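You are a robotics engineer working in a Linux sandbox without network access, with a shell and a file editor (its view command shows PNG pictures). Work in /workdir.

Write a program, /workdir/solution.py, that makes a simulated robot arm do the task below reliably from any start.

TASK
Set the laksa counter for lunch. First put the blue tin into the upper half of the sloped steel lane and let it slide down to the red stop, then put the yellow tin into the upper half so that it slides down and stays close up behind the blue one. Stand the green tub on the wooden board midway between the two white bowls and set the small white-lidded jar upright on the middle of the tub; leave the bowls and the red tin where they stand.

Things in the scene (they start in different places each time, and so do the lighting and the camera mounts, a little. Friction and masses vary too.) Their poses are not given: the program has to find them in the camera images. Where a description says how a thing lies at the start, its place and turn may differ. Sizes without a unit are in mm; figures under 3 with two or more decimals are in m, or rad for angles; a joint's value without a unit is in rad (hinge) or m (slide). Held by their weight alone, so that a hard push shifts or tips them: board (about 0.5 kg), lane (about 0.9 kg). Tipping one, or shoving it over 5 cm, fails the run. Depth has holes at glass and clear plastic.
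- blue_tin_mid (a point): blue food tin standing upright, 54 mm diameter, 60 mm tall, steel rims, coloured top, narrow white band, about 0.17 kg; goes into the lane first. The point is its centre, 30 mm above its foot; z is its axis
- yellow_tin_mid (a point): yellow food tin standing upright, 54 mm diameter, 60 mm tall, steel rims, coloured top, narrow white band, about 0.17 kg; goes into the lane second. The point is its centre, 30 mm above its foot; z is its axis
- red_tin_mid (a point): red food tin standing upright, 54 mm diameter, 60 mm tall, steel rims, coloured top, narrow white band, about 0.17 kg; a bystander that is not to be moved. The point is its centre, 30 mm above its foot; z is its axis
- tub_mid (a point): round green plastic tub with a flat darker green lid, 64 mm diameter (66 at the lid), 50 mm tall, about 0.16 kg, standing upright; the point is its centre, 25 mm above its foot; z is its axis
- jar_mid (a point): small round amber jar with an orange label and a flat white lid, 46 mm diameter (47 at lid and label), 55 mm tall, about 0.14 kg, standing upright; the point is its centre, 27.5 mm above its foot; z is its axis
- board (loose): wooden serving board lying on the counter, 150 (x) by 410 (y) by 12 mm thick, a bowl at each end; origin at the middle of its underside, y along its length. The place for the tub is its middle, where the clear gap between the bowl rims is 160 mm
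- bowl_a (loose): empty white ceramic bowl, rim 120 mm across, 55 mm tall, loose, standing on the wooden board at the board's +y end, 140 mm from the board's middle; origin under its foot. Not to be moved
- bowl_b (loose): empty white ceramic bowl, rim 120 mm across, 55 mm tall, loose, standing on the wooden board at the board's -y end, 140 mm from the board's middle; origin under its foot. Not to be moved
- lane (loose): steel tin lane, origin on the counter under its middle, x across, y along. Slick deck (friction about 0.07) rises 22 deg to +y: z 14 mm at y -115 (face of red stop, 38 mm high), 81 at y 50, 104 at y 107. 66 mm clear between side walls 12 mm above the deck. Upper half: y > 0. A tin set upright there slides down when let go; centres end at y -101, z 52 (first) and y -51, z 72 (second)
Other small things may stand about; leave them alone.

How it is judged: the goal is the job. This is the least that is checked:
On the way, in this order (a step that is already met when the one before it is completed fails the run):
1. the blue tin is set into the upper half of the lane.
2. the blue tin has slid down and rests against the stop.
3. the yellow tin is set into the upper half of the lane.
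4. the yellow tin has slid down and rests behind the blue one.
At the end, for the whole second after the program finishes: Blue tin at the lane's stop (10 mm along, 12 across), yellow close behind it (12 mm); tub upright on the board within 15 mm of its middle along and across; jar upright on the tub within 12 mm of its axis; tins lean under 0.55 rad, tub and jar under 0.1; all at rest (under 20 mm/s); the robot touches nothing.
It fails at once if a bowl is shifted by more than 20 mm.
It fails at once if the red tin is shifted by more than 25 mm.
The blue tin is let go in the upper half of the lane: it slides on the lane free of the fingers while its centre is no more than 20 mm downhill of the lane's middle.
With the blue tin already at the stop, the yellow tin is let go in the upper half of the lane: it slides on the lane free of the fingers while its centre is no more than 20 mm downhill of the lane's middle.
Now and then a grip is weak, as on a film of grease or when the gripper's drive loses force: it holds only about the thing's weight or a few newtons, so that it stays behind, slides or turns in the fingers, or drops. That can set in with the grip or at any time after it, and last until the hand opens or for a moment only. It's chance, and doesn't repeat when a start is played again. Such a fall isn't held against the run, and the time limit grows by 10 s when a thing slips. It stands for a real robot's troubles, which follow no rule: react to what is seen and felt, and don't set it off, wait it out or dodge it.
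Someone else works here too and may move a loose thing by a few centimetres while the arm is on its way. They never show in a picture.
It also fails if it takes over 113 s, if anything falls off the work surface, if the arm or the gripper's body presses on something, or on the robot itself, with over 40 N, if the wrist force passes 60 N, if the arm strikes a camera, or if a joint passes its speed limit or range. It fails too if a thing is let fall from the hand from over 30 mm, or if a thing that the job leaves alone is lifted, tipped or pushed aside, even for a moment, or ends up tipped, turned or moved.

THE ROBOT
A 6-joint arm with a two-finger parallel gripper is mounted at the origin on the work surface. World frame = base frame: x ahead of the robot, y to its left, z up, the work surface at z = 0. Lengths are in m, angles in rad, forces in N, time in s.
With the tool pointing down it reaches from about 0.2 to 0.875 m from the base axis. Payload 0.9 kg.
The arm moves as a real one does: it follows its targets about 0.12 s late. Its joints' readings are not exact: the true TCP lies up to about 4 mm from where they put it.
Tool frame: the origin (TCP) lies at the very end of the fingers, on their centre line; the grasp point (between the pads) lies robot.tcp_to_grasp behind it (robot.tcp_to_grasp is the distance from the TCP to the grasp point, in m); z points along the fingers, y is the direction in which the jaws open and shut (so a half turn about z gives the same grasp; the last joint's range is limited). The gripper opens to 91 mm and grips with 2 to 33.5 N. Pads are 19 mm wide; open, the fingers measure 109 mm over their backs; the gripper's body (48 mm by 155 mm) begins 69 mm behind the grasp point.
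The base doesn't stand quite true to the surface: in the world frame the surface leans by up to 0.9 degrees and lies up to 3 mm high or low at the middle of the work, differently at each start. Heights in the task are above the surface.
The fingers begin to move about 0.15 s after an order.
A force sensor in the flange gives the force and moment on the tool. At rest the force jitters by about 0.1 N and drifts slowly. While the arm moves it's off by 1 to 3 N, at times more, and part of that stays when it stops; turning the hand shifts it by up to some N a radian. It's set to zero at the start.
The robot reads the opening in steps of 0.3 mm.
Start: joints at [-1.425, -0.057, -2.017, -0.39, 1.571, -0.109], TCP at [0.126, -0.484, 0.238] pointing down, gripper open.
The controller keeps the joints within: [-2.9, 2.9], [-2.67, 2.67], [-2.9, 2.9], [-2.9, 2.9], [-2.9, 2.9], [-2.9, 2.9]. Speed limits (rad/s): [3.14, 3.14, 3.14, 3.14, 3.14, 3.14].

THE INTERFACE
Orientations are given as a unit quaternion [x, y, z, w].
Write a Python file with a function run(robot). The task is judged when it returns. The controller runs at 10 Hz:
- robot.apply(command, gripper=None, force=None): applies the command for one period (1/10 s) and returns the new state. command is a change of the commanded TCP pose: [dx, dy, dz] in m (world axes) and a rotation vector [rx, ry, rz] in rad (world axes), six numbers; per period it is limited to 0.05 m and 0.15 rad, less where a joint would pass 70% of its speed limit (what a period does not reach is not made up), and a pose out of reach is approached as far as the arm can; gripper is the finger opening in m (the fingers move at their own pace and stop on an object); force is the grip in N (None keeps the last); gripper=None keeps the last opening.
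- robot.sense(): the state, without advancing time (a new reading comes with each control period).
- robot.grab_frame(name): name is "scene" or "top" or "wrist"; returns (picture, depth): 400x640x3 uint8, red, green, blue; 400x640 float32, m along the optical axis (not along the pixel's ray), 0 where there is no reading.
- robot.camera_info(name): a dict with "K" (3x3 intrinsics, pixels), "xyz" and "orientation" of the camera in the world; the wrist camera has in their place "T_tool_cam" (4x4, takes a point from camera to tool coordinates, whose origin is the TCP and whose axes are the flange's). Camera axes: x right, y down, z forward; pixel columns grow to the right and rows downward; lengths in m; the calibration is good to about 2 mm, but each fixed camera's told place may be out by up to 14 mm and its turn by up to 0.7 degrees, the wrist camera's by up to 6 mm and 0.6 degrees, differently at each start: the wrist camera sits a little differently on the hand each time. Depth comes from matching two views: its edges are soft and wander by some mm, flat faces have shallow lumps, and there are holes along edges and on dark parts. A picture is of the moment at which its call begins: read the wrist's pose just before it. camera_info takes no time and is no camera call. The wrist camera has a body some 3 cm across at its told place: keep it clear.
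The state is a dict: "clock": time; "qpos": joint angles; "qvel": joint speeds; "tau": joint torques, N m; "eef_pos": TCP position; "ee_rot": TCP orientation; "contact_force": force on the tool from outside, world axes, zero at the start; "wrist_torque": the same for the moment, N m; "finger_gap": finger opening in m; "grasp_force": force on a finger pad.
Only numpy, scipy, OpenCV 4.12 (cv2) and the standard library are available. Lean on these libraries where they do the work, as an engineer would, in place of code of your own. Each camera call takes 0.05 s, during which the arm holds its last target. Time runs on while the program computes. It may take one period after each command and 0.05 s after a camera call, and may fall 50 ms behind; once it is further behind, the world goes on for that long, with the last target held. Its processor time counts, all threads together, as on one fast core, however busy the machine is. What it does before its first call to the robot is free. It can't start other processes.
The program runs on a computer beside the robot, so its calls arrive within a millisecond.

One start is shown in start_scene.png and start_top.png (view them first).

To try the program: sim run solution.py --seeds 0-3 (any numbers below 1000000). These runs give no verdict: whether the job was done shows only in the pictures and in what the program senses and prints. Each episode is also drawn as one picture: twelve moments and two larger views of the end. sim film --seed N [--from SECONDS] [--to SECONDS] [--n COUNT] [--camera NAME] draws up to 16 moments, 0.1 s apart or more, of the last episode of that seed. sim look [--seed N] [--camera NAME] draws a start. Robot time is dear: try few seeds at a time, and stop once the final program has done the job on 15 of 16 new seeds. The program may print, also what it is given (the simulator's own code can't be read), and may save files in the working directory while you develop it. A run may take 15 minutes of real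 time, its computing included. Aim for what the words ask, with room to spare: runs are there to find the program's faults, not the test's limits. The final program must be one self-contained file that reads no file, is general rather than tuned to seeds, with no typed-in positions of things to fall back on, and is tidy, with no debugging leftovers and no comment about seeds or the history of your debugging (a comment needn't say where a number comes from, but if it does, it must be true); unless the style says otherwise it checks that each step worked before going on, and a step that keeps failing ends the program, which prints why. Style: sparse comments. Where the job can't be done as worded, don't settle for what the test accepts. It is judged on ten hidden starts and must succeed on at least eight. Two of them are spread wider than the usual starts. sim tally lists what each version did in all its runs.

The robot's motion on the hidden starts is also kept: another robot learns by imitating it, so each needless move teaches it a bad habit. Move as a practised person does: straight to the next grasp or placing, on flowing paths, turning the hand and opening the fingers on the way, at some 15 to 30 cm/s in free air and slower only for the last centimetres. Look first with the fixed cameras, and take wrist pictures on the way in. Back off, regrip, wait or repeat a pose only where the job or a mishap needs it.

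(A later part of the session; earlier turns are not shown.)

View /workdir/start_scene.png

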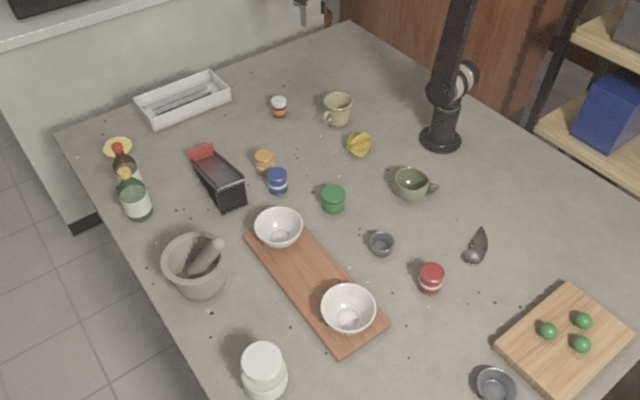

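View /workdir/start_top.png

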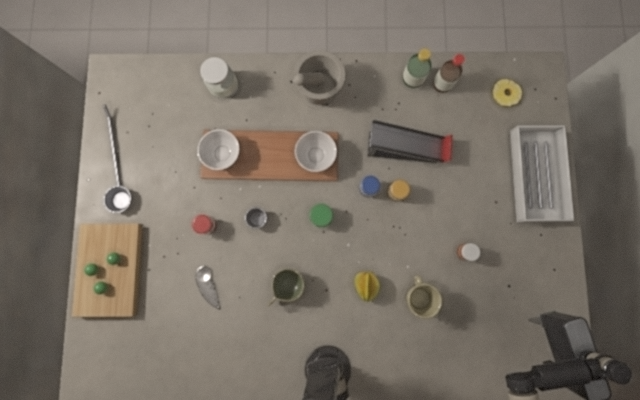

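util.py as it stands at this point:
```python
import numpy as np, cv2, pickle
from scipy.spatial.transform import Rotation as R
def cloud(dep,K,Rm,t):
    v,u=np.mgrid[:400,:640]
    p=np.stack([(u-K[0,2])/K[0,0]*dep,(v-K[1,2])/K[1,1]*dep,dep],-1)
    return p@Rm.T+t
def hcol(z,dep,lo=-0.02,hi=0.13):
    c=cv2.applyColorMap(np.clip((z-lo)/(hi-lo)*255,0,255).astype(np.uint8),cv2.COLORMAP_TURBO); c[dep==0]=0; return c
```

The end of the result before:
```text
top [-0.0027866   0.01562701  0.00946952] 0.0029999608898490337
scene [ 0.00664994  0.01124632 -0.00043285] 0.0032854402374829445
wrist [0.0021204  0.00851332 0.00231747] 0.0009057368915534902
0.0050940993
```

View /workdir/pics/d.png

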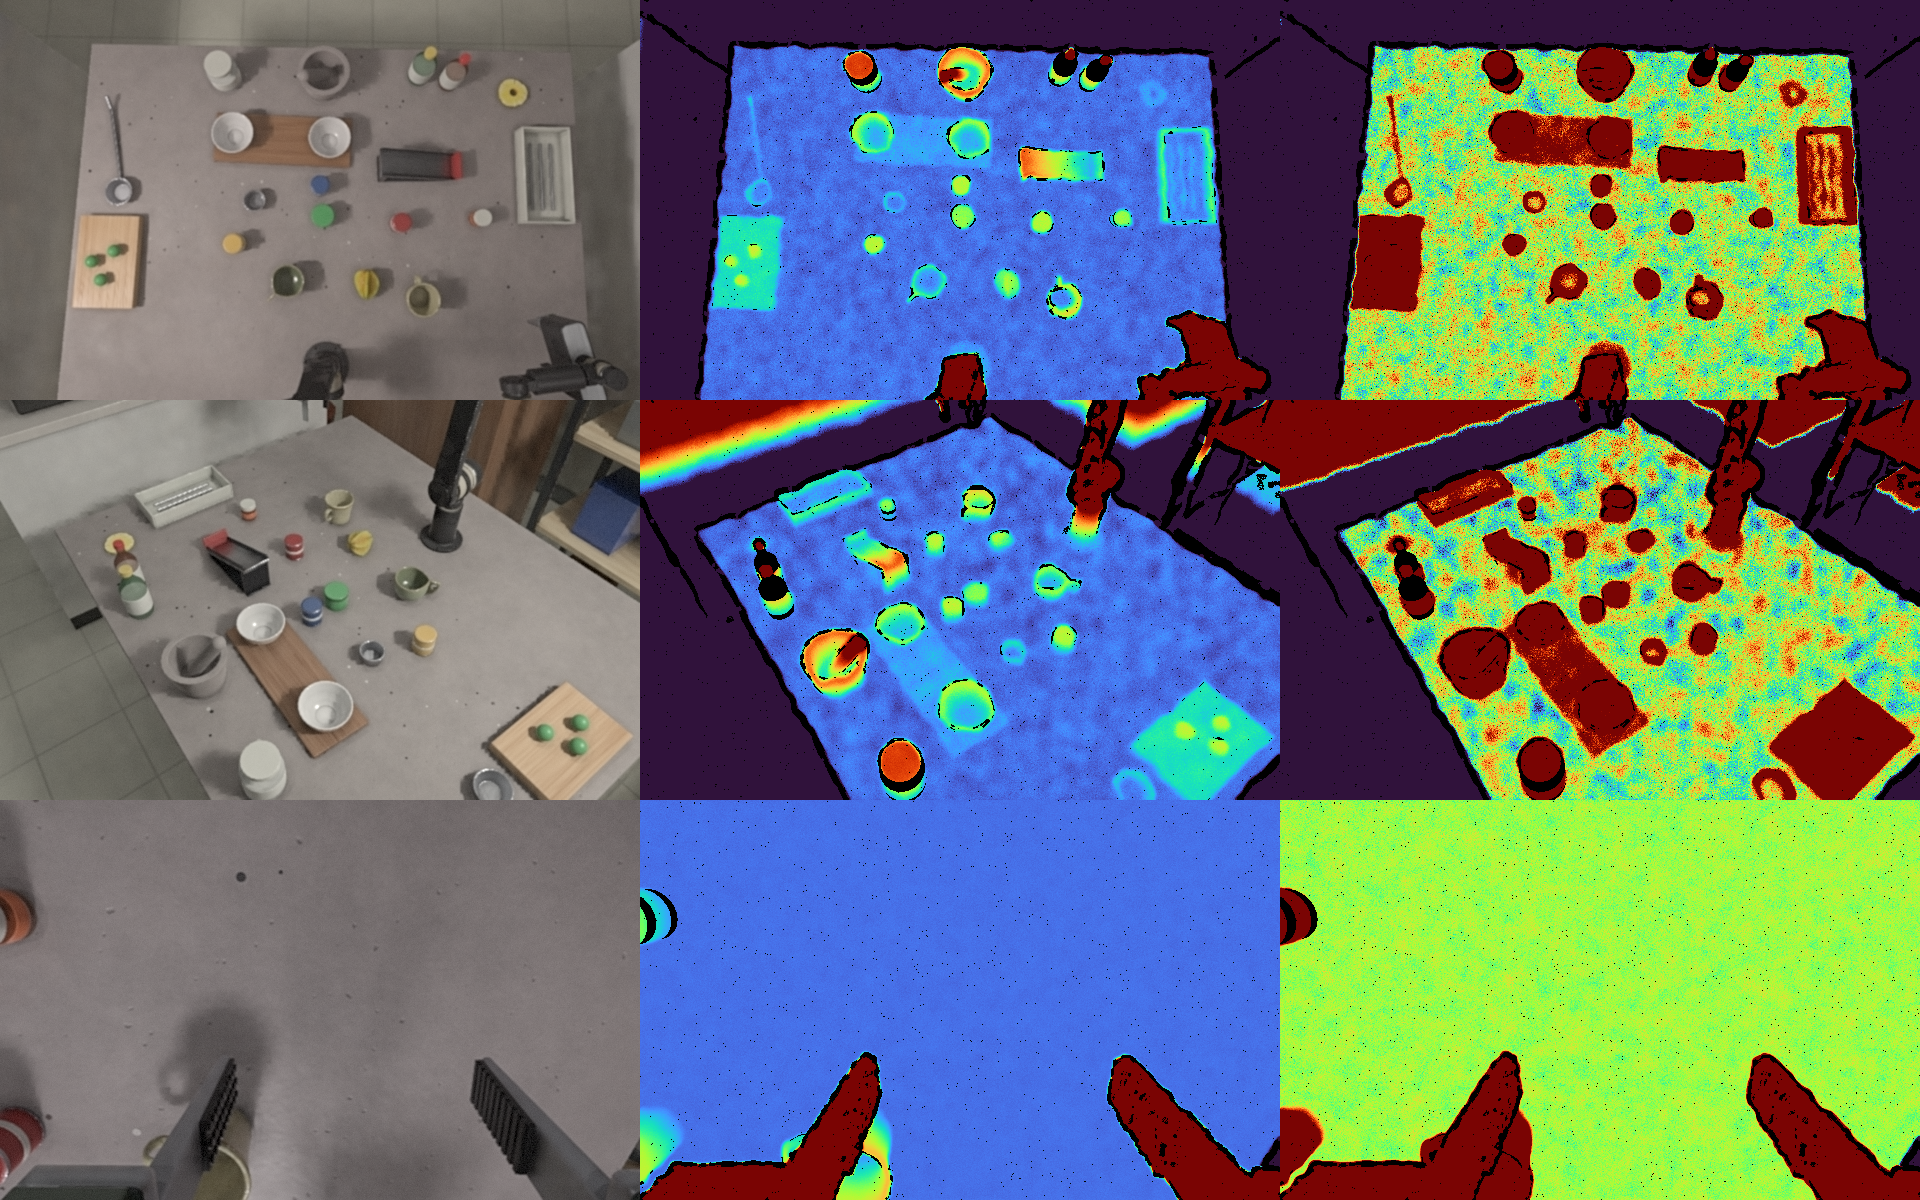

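```bash
cd /workdir; python3 - <<'E'
from util import *
rows=[]
for s in (0,1,2,3,4,5):
    d=pickle.load(open(f'data/s{s}.pkl','rb'))
    (im,dep),ci=d['wrist']; T=ci['T_tool_cam']; K=ci['K']
    print(d['state']['eef_pos'],T[:3,3],K[0])
    Ti=np.linalg.inv(T)
    big=cv2.resize(np.clip(im[...,::-1]*1.6,0,255).astype(np.uint8),None,fx=4,fy=4,interpolation=cv2.INTER_CUBIC)
    P=cloud(dep,K,T[:3,:3],T[:3,3])
    bd=cv2.resize(hcol(P[...,2],dep,-.06,.02),None,fx=4,fy=4,interpolation=cv2.INTER_NEAREST)
    for sy in (-1,1):
        for x in (-.0095,0,.0095):
          for z in (0,-.02):
            p=K@(Ti@[x,sy*.0455,z,1])[:3]; p=(p[:2]/p[2]+.5)*4
            for b in (big,bd): cv2.circle(b,tuple(int(v) for v in p),2,(0,255,0),-1)
    rows.append(np.hstack([b[240*4:330*4,a*4:(a+100)*4] for b in (big,bd) for a in (170,440)]))
cv2.imwrite('pics/d.png',np.vstack(rows[:4]))
E
```

View /workdir/pics/d.png

```text
[ 0.12694889 -0.48215225  0.23563233] [ 0.08322427 -0.01364587 -0.14997613] [417.19045528   0.         320.0953811 ]
[ 0.12449518 -0.48265505  0.23562768] [ 0.08322408 -0.01364577 -0.14997311] [417.19045528   0.         320.0953811 ]
[ 0.1270998  -0.48212979  0.23563202] [ 0.0832276  -0.01364594 -0.14996929] [417.19045528   0.         320.0953811 ]
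[ 0.12714795 -0.48212183  0.23562939] [ 0.08322545 -0.0136459  -0.14997421] [417.19045528   0.         320.0953811 ]
[ 0.12451308 -0.48259902  0.23673334] [ 0.08322272 -0.01364567 -0.14997304] [417.19045528   0.         320.0953811 ]
[ 0.12705674 -0.48213864  0.23563432] [ 0.08322788 -0.013646   -0.14997124] [417.19045528   0.         320.0953811 ]
```

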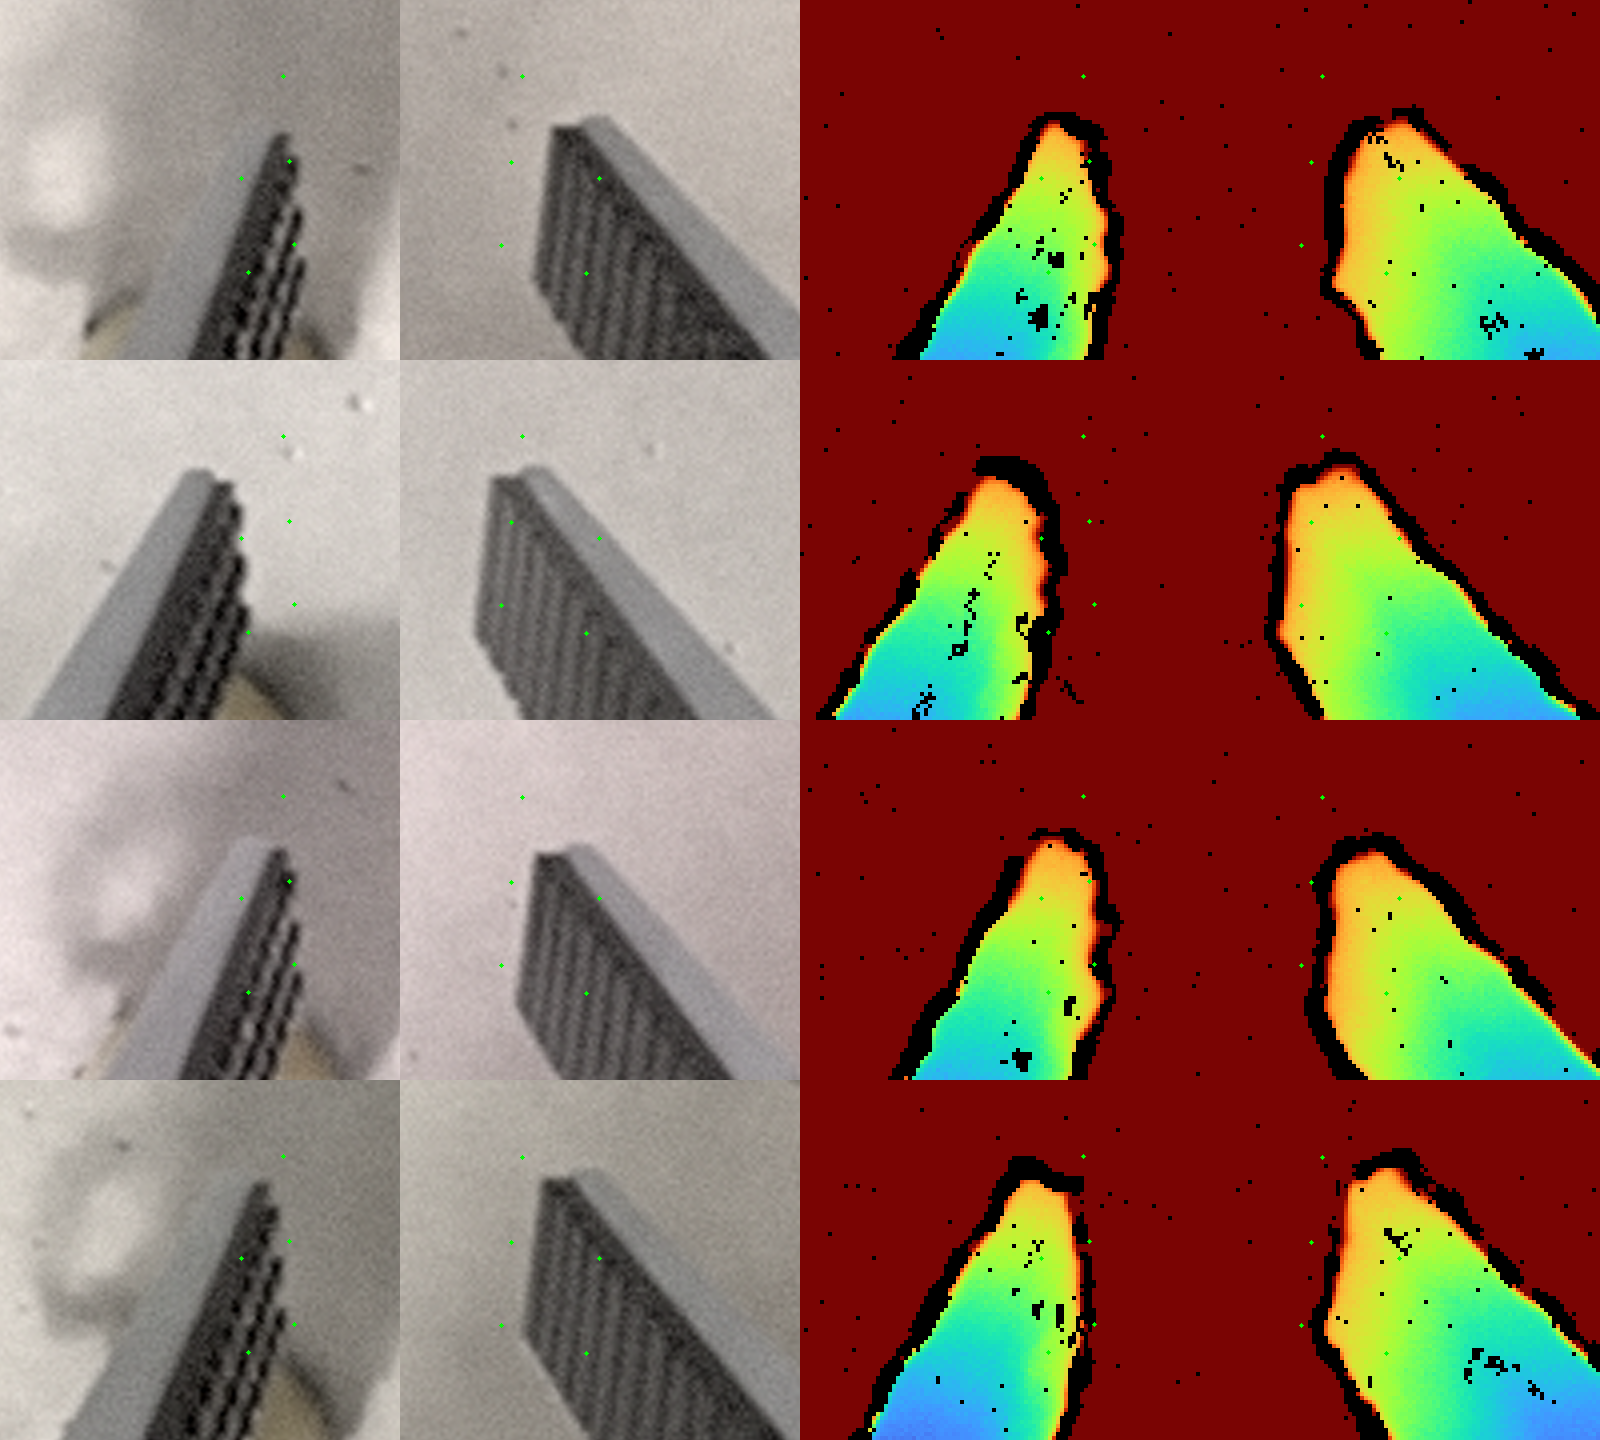

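```bash
cd /workdir; python3 - <<'E'
from util import *
np.set_printoptions(precision=1,suppress=True,linewidth=200)
A=[];ims=[]
for s in range(24):
    d=pickle.load(open(f'data/s{s}.pkl','rb'))
    (im,dep),ci=d['wrist']; T=ci['T_tool_cam']; K=ci['K']
    P=cloud(dep,K,T[:3,:3],T[:3,3])
    m=(dep>0)&(P[...,2]<0.015)&(P[...,2]>-.06)&(abs(P[...,0])<.03)
    if s<2:
        c=np.zeros((500,1500,3),np.uint8)
        for p in P[m]*1000:
            c[int(400+p[2]*6),int(400+p[1]*6)%1500]=255; c[int(400+p[2]*6),int((1000 if p[1]<0 else 1300)+p[0]*6)]=255
        c[400]=(0,255,0); c[:,[400,1000,1300,400-273,400+273]]=(0,255,0)
        ims.append(c)
    r=[]
    g=cv2.GaussianBlur(im.mean(-1),(0,0),.8)
    for sy in (-1,1):
        mm=m&(P[...,1]*sy>0.03)
        q=P[mm]
        b=q[(q[:,2]>-.03)&(q[:,2]<-.012)]
        xf=np.percentile(b[:,0],85)
        pad=b[(b[:,0]<xf-.003)&(b[:,0]>xf-.012)]
        v,u=np.nonzero(mm)
        vt=np.sort(v)[15]
        tip=q[(v>vt+2)&(v<vt+8)]
        dk=(g<np.percentile(g[mm&(P[...,2]>-.03)],15)*1.35)&cv2.dilate(mm.astype(np.uint8),np.ones((9,9)))>0
        vv,uu=np.nonzero(dk); o=np.argsort(vv)[:12]
        r+=[xf*1e3,np.median(pad[:,1])*1e3,*(np.median(tip,0)*1e3),uu[o].mean(),vv[o].mean()]
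    # top camera: white canister lid
    (im,dep),ci=d['top']; P=cloud(dep,ci['K'],R.from_quat(ci['orientation']).as_matrix(),ci['xyz'])
    hsv=cv2.cvtColor(im,cv2.COLOR_RGB2HSV)
    m1=(dep>0)&(P[...,0]>.8)&(P[...,1]>.22)&(P[...,1]<.45)&(P[...,2]>.09)&(P[...,0]<1)
    m2=(dep>0)&(P[...,0]>.7)&(P[...,1]<-.5)&(hsv[...,1]>90)&(P[...,2]>-.03)&(P[...,2]<.06)&(P[...,0]<1)&(hsv[...,2]>120)
    m3=(dep>0)&(P[...,0]>.12)&(P[...,0]<.32)&(P[...,1]>.02)&(P[...,1]<.2)&(P[...,2]>.03)
    r+=[*(P[m1].mean(0)*1e3),*(P[m2].mean(0)[:2]*1e3),*(P[m3].mean(0)[:2]*1e3)]
    A.append(r); print(s,np.array(r))
print(np.mean(A,0)); print(np.std(A,0))
cv2.imwrite('pics/d.png',np.vstack(ims))
E
```

View /workdir/pics/d.png

```text
0 [   6.1  -43.1    5.7  -46.5   -9.1  239.1  277.2    6.1   48.2    5.6   51.    -7.4  482.   272.6  847.4  314.4  113.   811.4 -556.6  224.3  106.3]
1 [   6.5  -49.3    5.8  -52.4   -7.2  224.7  278.8    6.6   42.3    6.3   44.9   -6.5  466.6  270.4  828.2  331.2  100.   796.3 -534.3  217.4  140.7]
2 [   5.4  -44.5    4.8  -47.2   -6.2  238.7  275.1    4.6   46.9    4.1   48.8   -7.1  477.   274.5  847.7  316.8  123.5  817.1 -551.   195.5   89.6]
3 [   9.6  -44.9    9.   -48.1  -10.1  234.2  271.7    9.7   46.5    9.1   48.7   -7.8  479.   265.5  834.8  307.5  116.2  807.  -561.7  184.4   78.9]
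4 [   9.9  -45.3    9.2  -47.8   -1.   236.9  260.1   10.1   46.9   10.6   48.3   -2.3  473.3  255.8  830.4  312.2   97.6  791.6 -552.7  219.5  130.8]
5 [  13.8  -44.1   13.   -46.6   -5.6  239.7  254.4   12.9   47.5   13.1   49.4   -4.6  479.2  252.2  839.5  313.1   96.6  804.  -560.   189.6  119.6]
6 [   9.6  -43.2    9.7  -45.8  -11.3  237.5  272.2    9.6   47.7    9.3   50.   -11.3  484.8  270.8  832.5  313.5  103.6  809.4 -557.6  223.7  109.3]
7 [   9.5  -46.8    9.3  -49.4   -9.1  230.1  270.3    9.6   44.1    9.    46.7   -8.6  473.6  265.4  830.9  315.   114.6  812.3 -556.4  222.7  123.6]
8 [   8.4  -47.6    8.3  -49.5   -9.7  230.8  274.8    7.6   43.9    7.4   46.    -8.4  472.6  270.4  839.4  307.4  108.8  805.9 -563.8  230.   115.8]
9 [   9.7  -42.5    9.2  -45.7   -9.4  240.8  267.5    9.1   48.7    8.4   51.4   -8.6  484.2  265.4  849.9  320.2  102.4  817.8 -548.8  200.7   94.4]
10 [   6.   -48.7    5.3  -52.1   -4.6  227.5  273.6    6.1   42.1    5.6   44.6   -4.6  463.6  268.4  834.3  312.2  110.7  801.2 -551.1  206.1  104. ]
11 [   4.4  -43.7    3.9  -46.3   -5.3  241.3  275.8    4.1   47.9    4.5   50.3   -5.1  478.6  273.4  824.8  316.3  103.   793.7 -551.8  211.6  118.6]
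12 [  11.6  -45.6   11.4  -48.7   -9.9  232.8  268.9   11.1   45.2   11.    47.8  -10.4  479.   263.5  835.5  324.1  107.5  804.4 -548.1  216.1  139.5]
13 [   9.6  -42.2    8.5  -45.    -9.3  241.8  269.7    9.2   49.2    9.1   51.3  -10.   487.2  267.4  848.6  323.5  115.3  819.2 -546.2  234.1  120.7]
14 [   6.9  -44.2    6.7  -47.1   -9.1  238.5  273.2    6.6   47.5    6.5   49.4   -7.5  480.2  270.4  828.5  332.9  113.9  807.1 -536.7  225.8  128.7]
15 [  10.4  -50.7   10.   -53.7  -10.5  218.6  269.4    9.9   40.6    9.4   42.7  -10.   465.8  266.3  833.5  319.1  113.8  807.9 -546.8  172.2   75.4]
16 [   6.8  -46.     6.8  -48.4  -11.1  231.6  277.4    6.3   45.1    6.4   47.7   -9.6  476.2  275.2  829.4  306.   107.2  795.2 -563.8  223.7  106.9]
17 [  13.1  -46.2   12.7  -49.2  -10.6  230.   263.8   12.3   45.3   11.6   48.    -9.4  478.7  261.8  825.5  324.3  117.8  788.  -537.4  214.   124.6]
18 [   6.1  -44.1    5.6  -47.3   -9.8  235.7  278.8    5.    47.3    4.6   49.6  -10.1  481.8  277.3  839.5  321.8   98.6  813.7 -550.2  123.3   28.7]
19 [   7.8  -48.4    7.2  -51.1   -5.8  227.8  267.1    7.1   43.2    6.7   45.4   -5.6  468.2  268.4  841.3  332.2  107.9  822.7 -537.2  169.7   87.1]
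20 [  10.   -45.     9.3  -47.7   -9.4  234.2  268.5    9.4   46.2    9.3   48.6   -8.9  479.2  265.8  832.2  308.8  115.6  804.6 -561.7  223.8   98.4]
21 [  11.2  -44.6   11.   -47.4   -9.   234.7  264.1   11.7   45.9   11.6   48.1   -9.9  479.6  261.4  849.5  325.5  119.6  815.7 -542.6  239.1  128. ]
22 [   7.4  -44.1    6.7  -47.    -6.   237.9  269.8    8.    46.2    7.6   48.9   -6.3  476.2  267.1  831.7  310.9  112.3  798.3 -558.8  224.9  109.5]
23 [   8.2  -44.7    7.9  -47.3  -11.1  234.8  278.     7.4   47.     7.    49.   -11.4  482.6  274.4  834.7  302.5  113.9  797.7 -564.5  226.   103.8]
[   8.7  -45.4    8.2  -48.2   -8.4  234.1  270.8    8.3   45.9    8.1   48.2   -8.   477.   267.7  836.2  317.1  109.7  805.9 -551.7  209.1  107.6]
[ 2.4  2.2  2.4  2.2  2.5  5.6  6.   2.4  2.2  2.4  2.2  2.3  6.   5.9  7.6  8.3  7.2  9.2  9.  25.5 23.9]
```

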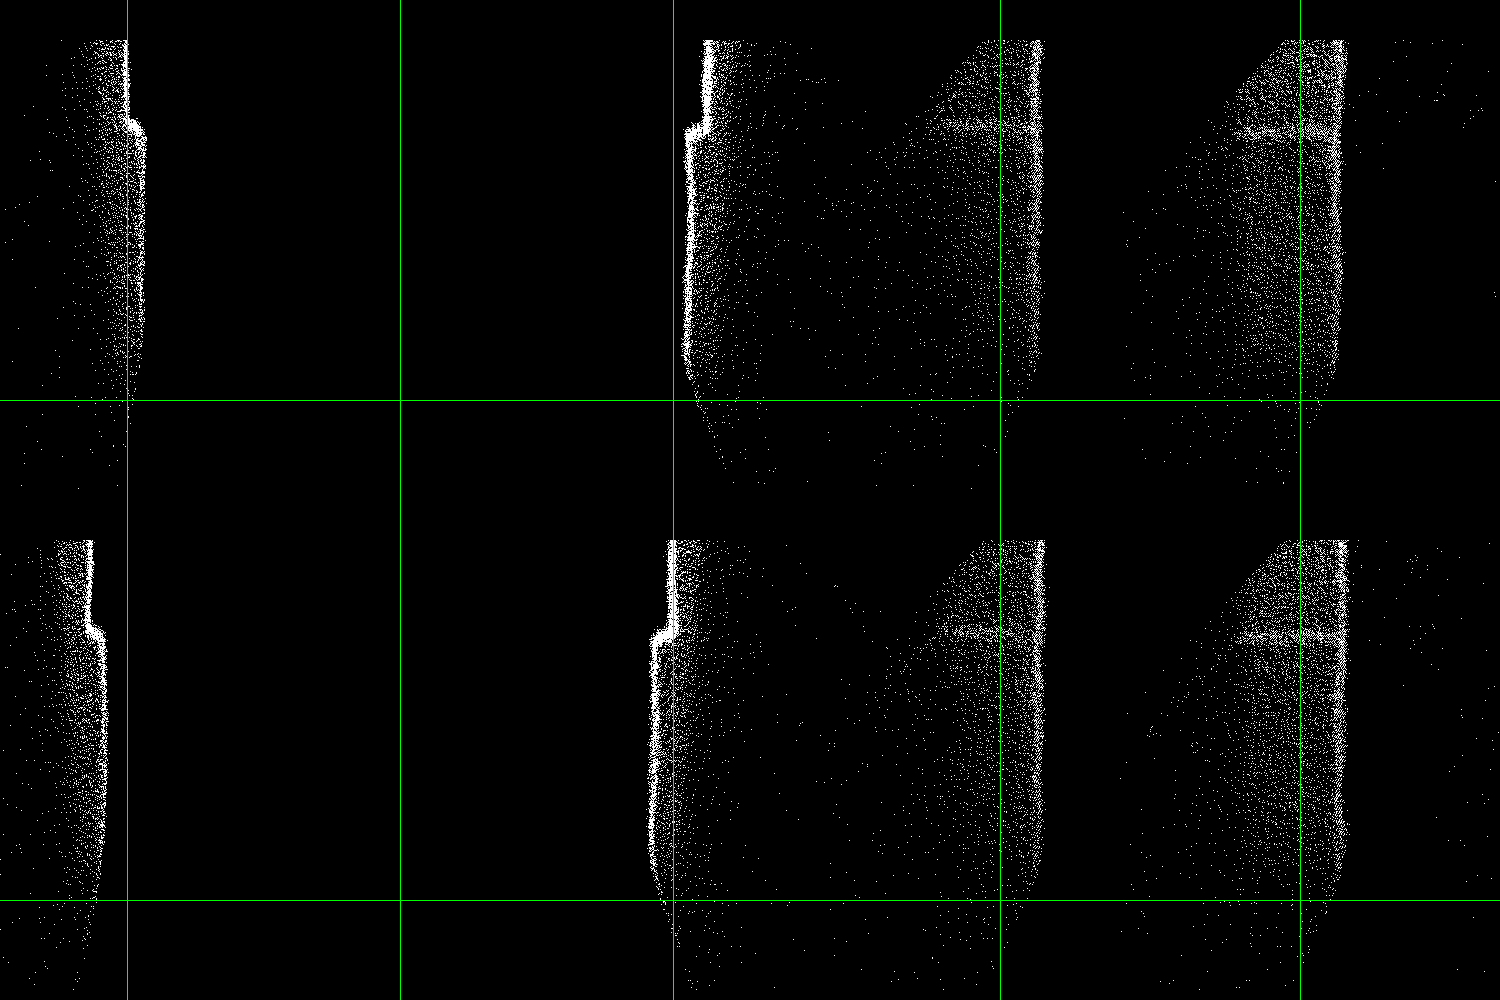

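```bash
cd /workdir; cat > p1.py <<'E'
"""Sets the laksa counter: two tins down the lane, the tub on the board, the jar on the tub."""
from dataclasses import dataclass
from itertools import combinations

import cv2
import numpy as np
from scipy import ndimage
from scipy.optimize import least_squares
from scipy.spatial.transform import Rotation

cv2.setNumThreads(1)

UP = np.array([0.0, 0.0, 1.0])
SLOPE = np.radians(22)
DECK_AT_MIDDLE = 0.0606
LANE_WIDTH = 0.074
BOARD_WIDTH, BOARD_THICKNESS = 0.150, 0.012
BOWL_OFFSET, BOWL_RADIUS, BOWL_TOP = 0.140, 0.060, 0.067

COLOURS = {  # OpenCV HSV bounds
    "blue": ((98, 70, 25), (125, 255, 255)),
    "yellow": ((14, 80, 60), (33, 255, 255)),
    "green": ((52, 70, 25), (85, 255, 255)),
    "white": ((0, 0, 80), (180, 55, 255)),
    "orange": ((3, 90, 40), (20, 255, 255)),
    "wood": ((3, 65, 30), (20, 255, 255)),
}


@dataclass(frozen=True)
class Thing:
    name: str
    radius: float
    height: float
    lid: str
    side: str


BLUE = Thing("blue tin", 0.027, 0.060, "blue", "blue")
YELLOW = Thing("yellow tin", 0.027, 0.060, "yellow", "yellow")
TUB = Thing("green tub", 0.033, 0.050, "green", "green")
JAR = Thing("jar", 0.0235, 0.055, "white", "orange")


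class Failure(Exception):
    """The job cannot go on."""


# ---------------------------------------------------------------- geometry

def norm(v):
    return np.linalg.norm(v, axis=-1)


def unit(v):
    return v / norm(v)


def heading(angle):
    return np.array([np.cos(angle), np.sin(angle), 0.0])


def to_local(frame, xy):
    """World xy to the coordinates of a planar frame (x, y, yaw)."""
    c, s = np.cos(frame[2]), np.sin(frame[2])
    return (xy - frame[:2]) @ np.array([[c, -s], [s, c]])


def to_world(frame, xy):
    c, s = np.cos(frame[2]), np.sin(frame[2])
    return np.asarray(xy) @ np.array([[c, s], [-s, c]]) + frame[:2]


def plane_z(plane, points):
    return points[..., 0] * plane[0] + points[..., 1] * plane[1] + plane[2]


def fit_plane(points, plane, tolerances):
    """Refines z = a x + b y + c on the points within ever tighter tolerances."""
    for tolerance in tolerances:
        near = points[abs(points[:, 2] - plane_z(plane, points)) < tolerance]
        if len(near) >= 30:
            plane = np.linalg.lstsq(np.c_[near[:, :2], np.ones(len(near))], near[:, 2], rcond=None)[0]
    return np.asarray(plane, np.float32)


def deck_height(y):
    return DECK_AT_MIDDLE + np.tan(SLOPE) * y


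class Grid:
    """Cells on the counter, for maps seen from straight above."""
    CELL = 0.005
    CORNER = np.array([-0.1, -0.85])
    SHAPE = (220, 340)
    XY = CORNER + CELL * (np.moveaxis(np.indices(SHAPE), 0, -1) + 0.5)

    @classmethod
    def highest(cls, points, values):
        """The largest value that falls in each cell, -inf where none does."""
        cells = np.floor((points[:, :2] - cls.CORNER) / cls.CELL).astype(int)
        inside = ((cells >= 0) & (cells < cls.SHAPE)).all(axis=1)
        out = np.full(np.prod(cls.SHAPE), -np.inf, np.float32)
        np.maximum.at(out, np.ravel_multi_index(cells[inside].T, cls.SHAPE), values[inside].astype(np.float32))
        return out.reshape(cls.SHAPE)

    @classmethod
    def ring_mean(cls, image, inner, outer):
        n = int(outer / cls.CELL)
        r = np.hypot(*np.mgrid[-n:n + 1, -n:n + 1]) * cls.CELL
        kernel = ((r >= inner) & (r <= outer)).astype(np.float32)
        return cv2.filter2D(image.astype(np.float32), -1, kernel / kernel.sum())


# -------------------------------------------------------------- perception

class View:
    """One picture as coloured points in the world."""

    def __init__(self, picture, depth, K, rotation, origin, stride=1):
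        picture = np.ascontiguousarray(picture[::stride, ::stride])
        depth = cv2.medianBlur(depth, 3)[::stride, ::stride]
        u = ((np.arange(depth.shape[1]) * stride - K[0, 2]) / K[0, 0]).astype(np.float32)
        v = ((np.arange(depth.shape[0]) * stride - K[1, 2]) / K[1, 1]).astype(np.float32)
        self.points = cv2.transform(np.dstack([u * depth, v[:, None] * depth, depth]), np.c_[rotation, origin])
        self.valid = depth > 0
        self.hsv = cv2.cvtColor(cv2.blur(picture, (3, 3)), cv2.COLOR_RGB2HSV)
        self.origin = np.asarray(origin)
        self.counter = self.height = None

    def level(self, guess, tolerances):
        """Finds the counter and each point's height above it."""
        self.counter = fit_plane(self.points[::4, ::4][self.valid[::4, ::4]], guess, tolerances)
        self.height = self.points[..., 2] - plane_z(self.counter, self.points)

    def coloured(self, colour):
        return (cv2.inRange(self.hsv, *COLOURS[colour]) > 0) & self.valid

    def footprint(self, mask):
        return Grid.highest(self.points[mask], self.height[mask]) > -np.inf

    def height_map(self):
        mask = self.valid & (self.height > -0.03) & (self.height < 0.21)
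        return Grid.highest(self.points[mask], self.height[mask])


def spot_upright(view, heights, thing):
    """Searches the whole counter for the lid of a standing thing; gives the thing's centre."""
    mask = view.coloured(thing.lid) & (abs(view.height - thing.height) < 0.016)
    lid = view.footprint(mask)
    rest = view.footprint(view.coloured(thing.lid) & (view.height > 0.02))
    score = (Grid.ring_mean(lid, 0, thing.radius - 0.003)
             - Grid.ring_mean(rest, thing.radius + 0.004, thing.radius + 0.013)
             - Grid.ring_mean(heights > 0.025, thing.radius + 0.008, thing.radius + 0.016))
    best = np.unravel_index(score.argmax(), score.shape)
    DBG(thing.name, score, best)
    if score[best] < 0.5:
        return None
    points = view.points[mask]
    points = points[norm(points[:, :2] - Grid.XY[best]) < thing.radius + 0.006]
    return np.r_[points[:, :2].mean(axis=0), thing.height / 2]


def spot_lane(heights):
    """Rough frame of the lane: the largest patch that slopes evenly at the deck's angle."""
    smooth = cv2.GaussianBlur(np.maximum(heights, 0), (0, 0), 1.5)
    gradient = np.dstack(np.gradient(smooth, Grid.CELL))
    mean = cv2.blur(gradient, (5, 5))
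    even = (abs(norm(mean) - np.tan(SLOPE)) < 0.13) & (cv2.blur(norm(gradient - mean), (5, 5)) < 0.12)
    labels, count = ndimage.label(even)
    if count == 0:
        return None
    sums = np.stack([ndimage.sum_labels(mean[..., i], labels, np.arange(1, count + 1)) for i in (0, 1)], axis=1)
    best = norm(sums).argmax()
    patch, uphill = labels == best + 1, unit(sums[best])
    along = (smooth[patch].mean() - DECK_AT_MIDDLE) / np.tan(SLOPE)
    return np.r_[Grid.XY[patch].mean(axis=0) - along * uphill, np.arctan2(-uphill[0], uphill[1])]


def centre_line(local, width):
    """Midpoints of those 1 cm slices across a strip that show its whole width."""
    slices = np.floor(local[:, 1] / 0.01).astype(int)
    middles = []
    for i in np.unique(slices):
        x = np.sort(local[slices == i, 0])
        runs = np.split(x, np.flatnonzero(np.diff(x) > 0.012) + 1)
        x = max(runs, key=len)
        if len(x) > 20:
            low, high = x[len(x) // 100], x[-1 - len(x) // 100]
            if abs(high - low - width) < 0.008:
                middles.append(((low + high) / 2, (i + 0.5) * 0.01))
    return np.reshape(middles, (-1, 2))


def fit_lane(view, frame):
    """Refines the lane's frame from its two sides and the height of its deck."""
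    mask = view.valid & (view.height > 0.012) & (view.height < 0.13)
    xy, height = view.points[mask][:, :2], view.height[mask]
    for slack in (0.02, 0.003, 0.0):
        local = to_local(frame, xy)
        above = height - deck_height(local[:, 1])
        on_lane = (abs(local) < (0.05 + 2 * slack, 0.1)).all(axis=1) & (abs(above - 0.006) < 0.011 + slack)
        middles = centre_line(local[on_lane], LANE_WIDTH)
        if len(middles) < 6:
            return None
        dx, dy, x, y = cv2.fitLine(np.float32(middles * 1000), cv2.DIST_HUBER, 0, 0.01, 0.001).ravel()
        lean = dx / dy
        across = (x - lean * y) / 1000
        deck = on_lane & (abs(local[:, 0] - across - lean * local[:, 1]) < 0.022)
        frame = np.r_[to_world(frame, (across, 0)), frame[2] - np.arctan(lean)]
        frame[:2] = to_world(frame, (0, -np.median(above[deck]) / np.tan(SLOPE)))
    return frame


def spot_board(view, heights):
    """Rough frame of the board: two hollow rings the right way apart, with wood between them."""
    raised = (heights > 0.033) & (heights < 0.08)
    score = (Grid.ring_mean(raised, 0.045, BOWL_RADIUS) - Grid.ring_mean(heights > 0.033, 0, 0.02)
             - Grid.ring_mean(heights > 0.033, 0.068, 0.078))
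    peaks = np.argwhere((score == cv2.dilate(score, np.ones((15, 15)))) & (score > 0.4))
    wood = Grid.ring_mean(view.footprint(view.coloured("wood") & (view.height < 0.025)), 0, 0.06)
    pairs = [(score[tuple(a)] + score[tuple(b)] + wood[tuple((a + b) // 2)], Grid.XY[tuple(a)], Grid.XY[tuple(b)])
             for a, b in combinations(peaks, 2) if abs(norm(a - b) * Grid.CELL - 2 * BOWL_OFFSET) < 0.025]
    if not pairs:
        return None
    _, a, b = max(pairs, key=lambda pair: pair[0])
    return np.r_[(a + b) / 2, np.arctan2(a[0] - b[0], b[1] - a[1])]


def fit_board(view, frame):
    """Refines the board's frame from the bowls' rims and the board's long edges."""
    mask = view.coloured("white") & (abs(view.height - BOWL_TOP + 0.008) < 0.012)
    rims = view.points[mask][:, :2]
    wood = view.points[view.coloured("wood") & (abs(view.height - BOARD_THICKNESS) < 0.008)][:, :2]
    local = to_local(frame, wood)
    middles = to_world(frame, centre_line(local[(abs(local) < (0.13, 0.09)).all(axis=1)], BOARD_WIDTH))

    def off_rim(f, xy):
        p = to_local(f, xy)
        return np.hypot(p[:, 0], abs(p[:, 1]) - BOWL_OFFSET) - (BOWL_RADIUS - 0.004)

    for gate in (0.04, 0.008):
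        near = rims[abs(off_rim(frame, rims)) < gate]
        if len(near) < 40 or (len(middles) < 4 and norm(np.ptp(near, axis=0)) < 0.16):
            return None
        near, prior = near[::len(near) // 150 + 1], frame
        frame = least_squares(
            lambda f: np.r_[off_rim(f, near), 3 * to_local(f, middles)[:, 0], 0.1 * (f - prior)],
            prior, loss="soft_l1", f_scale=0.003, x_scale=(1, 1, 7), max_nfev=12).x
    return frame
E
cat > t1.py <<'E'
import pickle,time,p1
from p1 import *
np.set_printoptions(precision=3,suppress=True,linewidth=200)
def DBG(n,s,b):
    t=s.copy(); t[b[0]-8:b[0]+9,b[1]-8:b[1]+9]=-1
    print(f'{n[:3]} {s[b]:.2f}/{t.max():.2f}',end=' ')
p1.DBG=DBG
for s in range(24):
    d=pickle.load(open(f'data/s{s}.pkl','rb'))
    for cam in ('top','scene'):
        t=time.process_time()
        (im,dep),ci=d[cam]
        v=View(im,dep,ci['K'],Rotation.from_quat(ci['orientation']).as_matrix(),ci['xyz']); v.level((0,0,0),(.03,.015,.008,.006))
        H=v.height_map()
        print(s,end=' ')
        r=[spot_upright(v,H,t_) for t_ in (BLUE,YELLOW,TUB,JAR)]
        if cam=='top': l=spot_lane(H); b=spot_board(v,H)
        print(l,fit_lane(v,l),b,fit_board(v,b),round(time.process_time()-t,2))
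E
OMP_NUM_THREADS=1 python3 t1.py
```

```text
0 blu 0.99/0.00 yel 0.86/0.00 gre 0.97/0.00 jar 0.85/0.16 [ 0.664  0.25  -1.734] None [ 0.603  0.253 -0.107] [ 0.598  0.249 -0.122] 0.09
0 blu 0.63/0.00 yel 0.68/0.39 gre 0.63/0.00 jar 0.78/0.25 [ 0.664  0.25  -1.734] None [ 0.603  0.253 -0.107] [ 0.578  0.251 -0.123] 0.07
1 blu 0.87/0.00 yel 0.73/0.15 gre 0.99/0.00 jar 0.82/0.12 [ 0.735 -0.256 -1.304] None [ 0.655 -0.262 -3.053] [ 0.65  -0.258 -3.016] 0.08
1 blu 0.81/0.00 yel 0.54/0.32 gre 0.73/0.00 jar 0.73/0.30 [ 0.735 -0.256 -1.304] None [ 0.655 -0.262 -3.053] [ 0.67  -0.27  -3.042] 0.06
2 blu 0.89/0.00 yel 0.86/0.10 gre 0.96/0.00 jar 0.90/0.18 [ 0.698 -0.194 -0.11 ] None [ 0.61   0.328 -0.089] [ 0.604  0.32  -0.097] 0.07
2 blu 0.76/0.00 yel 0.74/0.38 gre 0.66/0.00 jar 0.56/0.28 [ 0.698 -0.194 -0.11 ] [ 0.674 -0.182 -0.144] [ 0.61   0.328 -0.089] [ 0.59   0.337 -0.097] 0.07
3 blu 0.91/0.00 yel 0.92/0.09 gre 0.97/0.00 jar 0.92/0.18 [ 0.653 -0.197 -1.636] None [ 0.595 -0.202 -3.124] [ 0.59  -0.199 -3.115] 0.07
3 blu 0.82/0.00 yel 0.73/0.44 gre 0.70/0.00 jar 0.66/0.26 [ 0.653 -0.197 -1.636] None [ 0.595 -0.202 -3.124] [ 0.594 -0.193 -3.138] 0.06
4 blu 0.99/0.00 yel 0.70/0.02 gre 0.98/0.00 jar 0.77/0.18 [ 0.612 -0.216 -0.182] [ 0.609 -0.214 -0.097] [ 0.583  0.22  -0.105] [ 0.578  0.214 -0.104] 0.08
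4 blu 0.81/0.00 yel 0.81/0.39 gre 0.45/0.00 jar 0.62/0.18 [ 0.612 -0.216 -0.182] [ 0.61  -0.218 -0.099] [ 0.583  0.22  -0.105] [ 0.578  0.219 -0.1  ] 0.06
5 blu 0.92/0.00 yel 0.81/0.17 gre 0.98/0.00 jar 0.86/0.18 [ 0.647 -0.325 -1.757] None [ 0.59  -0.33  -0.053] [ 0.586 -0.324 -0.07 ] 0.07
5 blu 0.77/0.00 yel 0.77/0.29 gre 0.85/0.00 jar 0.44/0.25 [ 0.647 -0.325 -1.757] None [ 0.59  -0.33  -0.053] [ 0.595 -0.333 -0.036] 0.06
6 blu 0.80/0.00 yel 0.85/0.12 gre 0.93/0.00 jar 0.75/0.14 [ 0.597 -0.232  0.044] None [ 0.665  0.185 -0.018] [ 0.659  0.183 -0.015] 0.07
6 blu 0.49/0.00 yel 0.75/0.41 gre 0.68/0.00 jar 0.71/0.28 [ 0.597 -0.232  0.044] [ 0.609 -0.227 -0.044] [ 0.665  0.185 -0.018] [ 0.676  0.189 -0.018] 0.06
7 blu 0.83/0.00 yel 0.78/0.02 gre 0.94/0.00 jar 0.68/0.14 [ 0.659 -0.078 -1.71 ] None [ 0.598 -0.092 -0.071] [ 0.593 -0.093 -0.063] 0.07
7 blu 0.71/0.00 yel 0.58/0.14 gre 0.89/0.00 jar 0.52/0.35 [ 0.659 -0.078 -1.71 ] None [ 0.598 -0.092 -0.071] [ 0.579 -0.084 -0.067] 0.06
8 blu 0.97/0.00 yel 0.86/0.17 gre 0.97/0.00 jar 0.87/0.13 [ 0.733  0.225 -1.676] None [ 0.66   0.208 -3.09 ] [ 0.657  0.206 -3.083] 0.07
8 blu 0.61/0.00 yel 0.73/0.27 gre 0.75/0.00 jar 0.68/0.40 [ 0.733  0.225 -1.676] None [ 0.66   0.208 -3.09 ] [ 0.667  0.211 -3.08 ] 0.06
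9 blu 0.92/0.00 yel 0.70/0.00 gre 0.94/0.00 jar 0.92/0.20 [ 0.732 -0.095 -1.595] None [ 0.682 -0.13  -3.072] [ 0.675 -0.128 -3.08 ] 0.07
9 blu 0.72/0.00 yel 0.77/0.40 gre 0.70/0.00 jar 0.59/0.22 [ 0.732 -0.095 -1.595] None [ 0.682 -0.13  -3.072] [ 0.659 -0.123 -3.082] 0.06
10 blu 0.97/0.00 yel 0.70/0.02 gre 0.92/0.00 jar 0.75/0.22 [ 0.719  0.33  -1.955] None [ 0.633  0.278 -0.107] [ 0.629  0.271 -0.092] 0.07
10 blu 0.87/0.00 yel 0.90/0.33 gre 0.44/0.00 jar 0.83/0.38 [ 0.719  0.33  -1.955] None [ 0.633  0.278 -0.107] [ 0.635  0.288 -0.09 ] 0.06
11 blu 1.00/0.00 yel 0.80/0.02 gre 0.98/0.00 jar 0.96/0.18 [ 0.617  0.111 -1.608] None [ 0.557  0.117 -0.107] [ 0.556  0.116 -0.11 ] 0.07
11 blu 0.81/0.00 yel 0.52/0.21 gre 0.73/0.00 jar 0.74/0.33 [ 0.617  0.111 -1.608] None [ 0.557  0.117 -0.107] [ 0.567  0.109 -0.106] 0.06
12 blu 0.92/0.00 yel 0.77/0.03 gre 0.92/0.00 jar 0.69/0.20 [ 0.658 -0.167 -1.655] None [ 0.605 -0.155 -0.087] [ 0.599 -0.152 -0.086] 0.08
12 blu 0.81/0.00 yel 0.68/0.34 gre 0.82/0.00 jar 0.70/0.21 [ 0.658 -0.167 -1.655] None [ 0.605 -0.155 -0.087] [ 0.603 -0.164 -0.086] 0.06
13 blu 0.64/0.00 yel 0.90/0.15 gre 0.99/0.00 jar 0.83/0.22 [ 0.684  0.157 -0.192] [ 0.682  0.159 -0.145] [ 0.608 -0.21  -0.07 ] [ 0.607 -0.205 -0.069] 0.08
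13 blu 0.76/0.00 yel 0.75/0.28 gre 0.72/0.00 jar 0.60/0.34 [ 0.684  0.157 -0.192] [ 0.662  0.156 -0.153] [ 0.608 -0.21  -0.07 ] [ 0.59  -0.21  -0.066] 0.06
14 blu 0.97/0.00 yel 0.87/0.01 gre 0.97/0.00 jar 0.57/0.10 [ 0.625 -0.093 -1.459] None [ 0.568 -0.095 -3.037] [ 0.564 -0.094 -3.049] 0.07
14 blu 0.64/0.00 yel 0.84/0.38 gre 0.54/0.00 jar 0.52/0.18 [ 0.625 -0.093 -1.459] None [ 0.568 -0.095 -3.037] [ 0.571 -0.094 -3.045] 0.06
15 blu 0.75/0.00 yel 0.75/0.15 gre 0.93/0.00 jar 0.85/0.18 [ 0.693  0.351 -1.685] None [ 0.633  0.355 -0.105] [ 0.627  0.345 -0.108] 0.07
15 blu 0.77/0.00 yel 0.78/0.16 gre 0.78/0.00 jar 0.73/0.27 [ 0.693  0.351 -1.685] None [ 0.633  0.355 -0.105] [ 0.624  0.347 -0.117] 0.06
16 blu 0.99/0.00 yel 0.90/0.16 gre 0.98/0.00 jar 0.91/0.23 [ 0.712 -0.249 -1.643] None [ 0.658 -0.242 -0.036] [ 0.652 -0.24  -0.051] 0.07
16 blu 0.66/0.00 yel 0.84/0.30 gre 0.76/0.00 jar 0.52/0.19 [ 0.712 -0.249 -1.643] None [ 0.658 -0.242 -0.036] [ 0.662 -0.219 -0.041] 0.06
17 blu 0.91/0.00 yel 0.93/0.06 gre 0.93/0.00 jar 0.72/0.18 [ 0.553 -0.235  0.141] [ 0.553 -0.235  0.034] [ 0.638  0.153 -0.036] [ 0.63   0.15  -0.043] 0.08
17 blu 0.65/0.00 yel 0.71/0.38 gre 0.79/0.00 jar 0.69/0.27 [ 0.553 -0.235  0.141] [ 0.582 -0.245  0.056] [ 0.638  0.153 -0.036] [ 0.663  0.145 -0.024] 0.06
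18 blu 0.97/0.00 yel 0.82/0.03 gre 0.93/0.00 jar 0.78/0.15 [ 0.695 -0.166 -1.683] None [ 0.638 -0.165 -0.105] [ 0.634 -0.162 -0.099] 0.07
18 blu 0.72/0.00 yel 0.81/0.36 gre 0.87/0.00 jar 0.67/0.40 [ 0.695 -0.166 -1.683] None [ 0.638 -0.165 -0.105] [ 0.625 -0.162 -0.139] 0.06
19 blu 0.96/0.00 yel 0.87/0.00 gre 0.88/0.00 jar 0.82/0.18 [0.638 0.244 0.042] [0.636 0.245 0.035] [ 0.653 -0.21  -0.105] [ 0.652 -0.207 -0.091] 0.08
19 blu 0.70/0.00 yel 0.77/0.25 gre 0.70/0.00 jar 0.70/0.21 [0.638 0.244 0.042] [0.616 0.236 0.026] [ 0.653 -0.21  -0.105] [ 0.633 -0.219 -0.108] 0.06
20 blu 1.00/0.00 yel 0.79/0.00 gre 0.86/0.00 jar 0.85/0.10 [0.625 0.172 0.257] [0.624 0.174 0.166] [ 0.595 -0.275 -3.124] [ 0.589 -0.268 -3.13 ] 0.08
20 blu 0.66/0.00 yel 0.77/0.00 gre 0.72/0.00 jar 0.59/0.18 [0.625 0.172 0.257] [0.626 0.186 0.121] [ 0.595 -0.275 -3.124] [ 0.591 -0.264 -3.14 ] 0.07
21 blu 0.69/0.00 yel 0.87/0.00 gre 0.96/0.00 jar 0.92/0.12 [ 0.746  0.178 -1.806] None [ 0.673  0.178 -0.107] [ 0.67   0.174 -0.104] 0.07
21 blu 0.86/0.00 yel 0.77/0.32 gre 0.67/0.00 jar 0.84/0.25 [ 0.746  0.178 -1.806] None [ 0.673  0.178 -0.107] [ 0.662  0.168 -0.112] 0.06
22 blu 0.99/0.00 yel 0.84/0.07 gre 0.99/0.00 jar 0.84/0.33 [ 0.598 -0.249  1.461] None [ 0.665 -0.255 -3.124] [ 0.662 -0.252 -3.119] 0.07
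22 blu 0.67/0.00 yel 0.91/0.37 gre 0.68/0.00 jar 0.78/0.40 [ 0.598 -0.249  1.461] None [ 0.665 -0.255 -3.124] [ 0.648 -0.242 -3.112] 0.06
23 blu 0.95/0.00 yel 0.79/0.18 gre 0.97/0.00 jar 0.71/0.23 [ 0.669  0.273 -1.818] None [ 0.598  0.278 -0.107] [ 0.593  0.274 -0.107] 0.07
23 blu 0.57/0.00 yel 0.73/0.38 gre 0.47/0.00 jar 0.60/0.34 [ 0.669  0.273 -1.818] None [ 0.598  0.278 -0.107] [ 0.584  0.293 -0.095] 0.06
```

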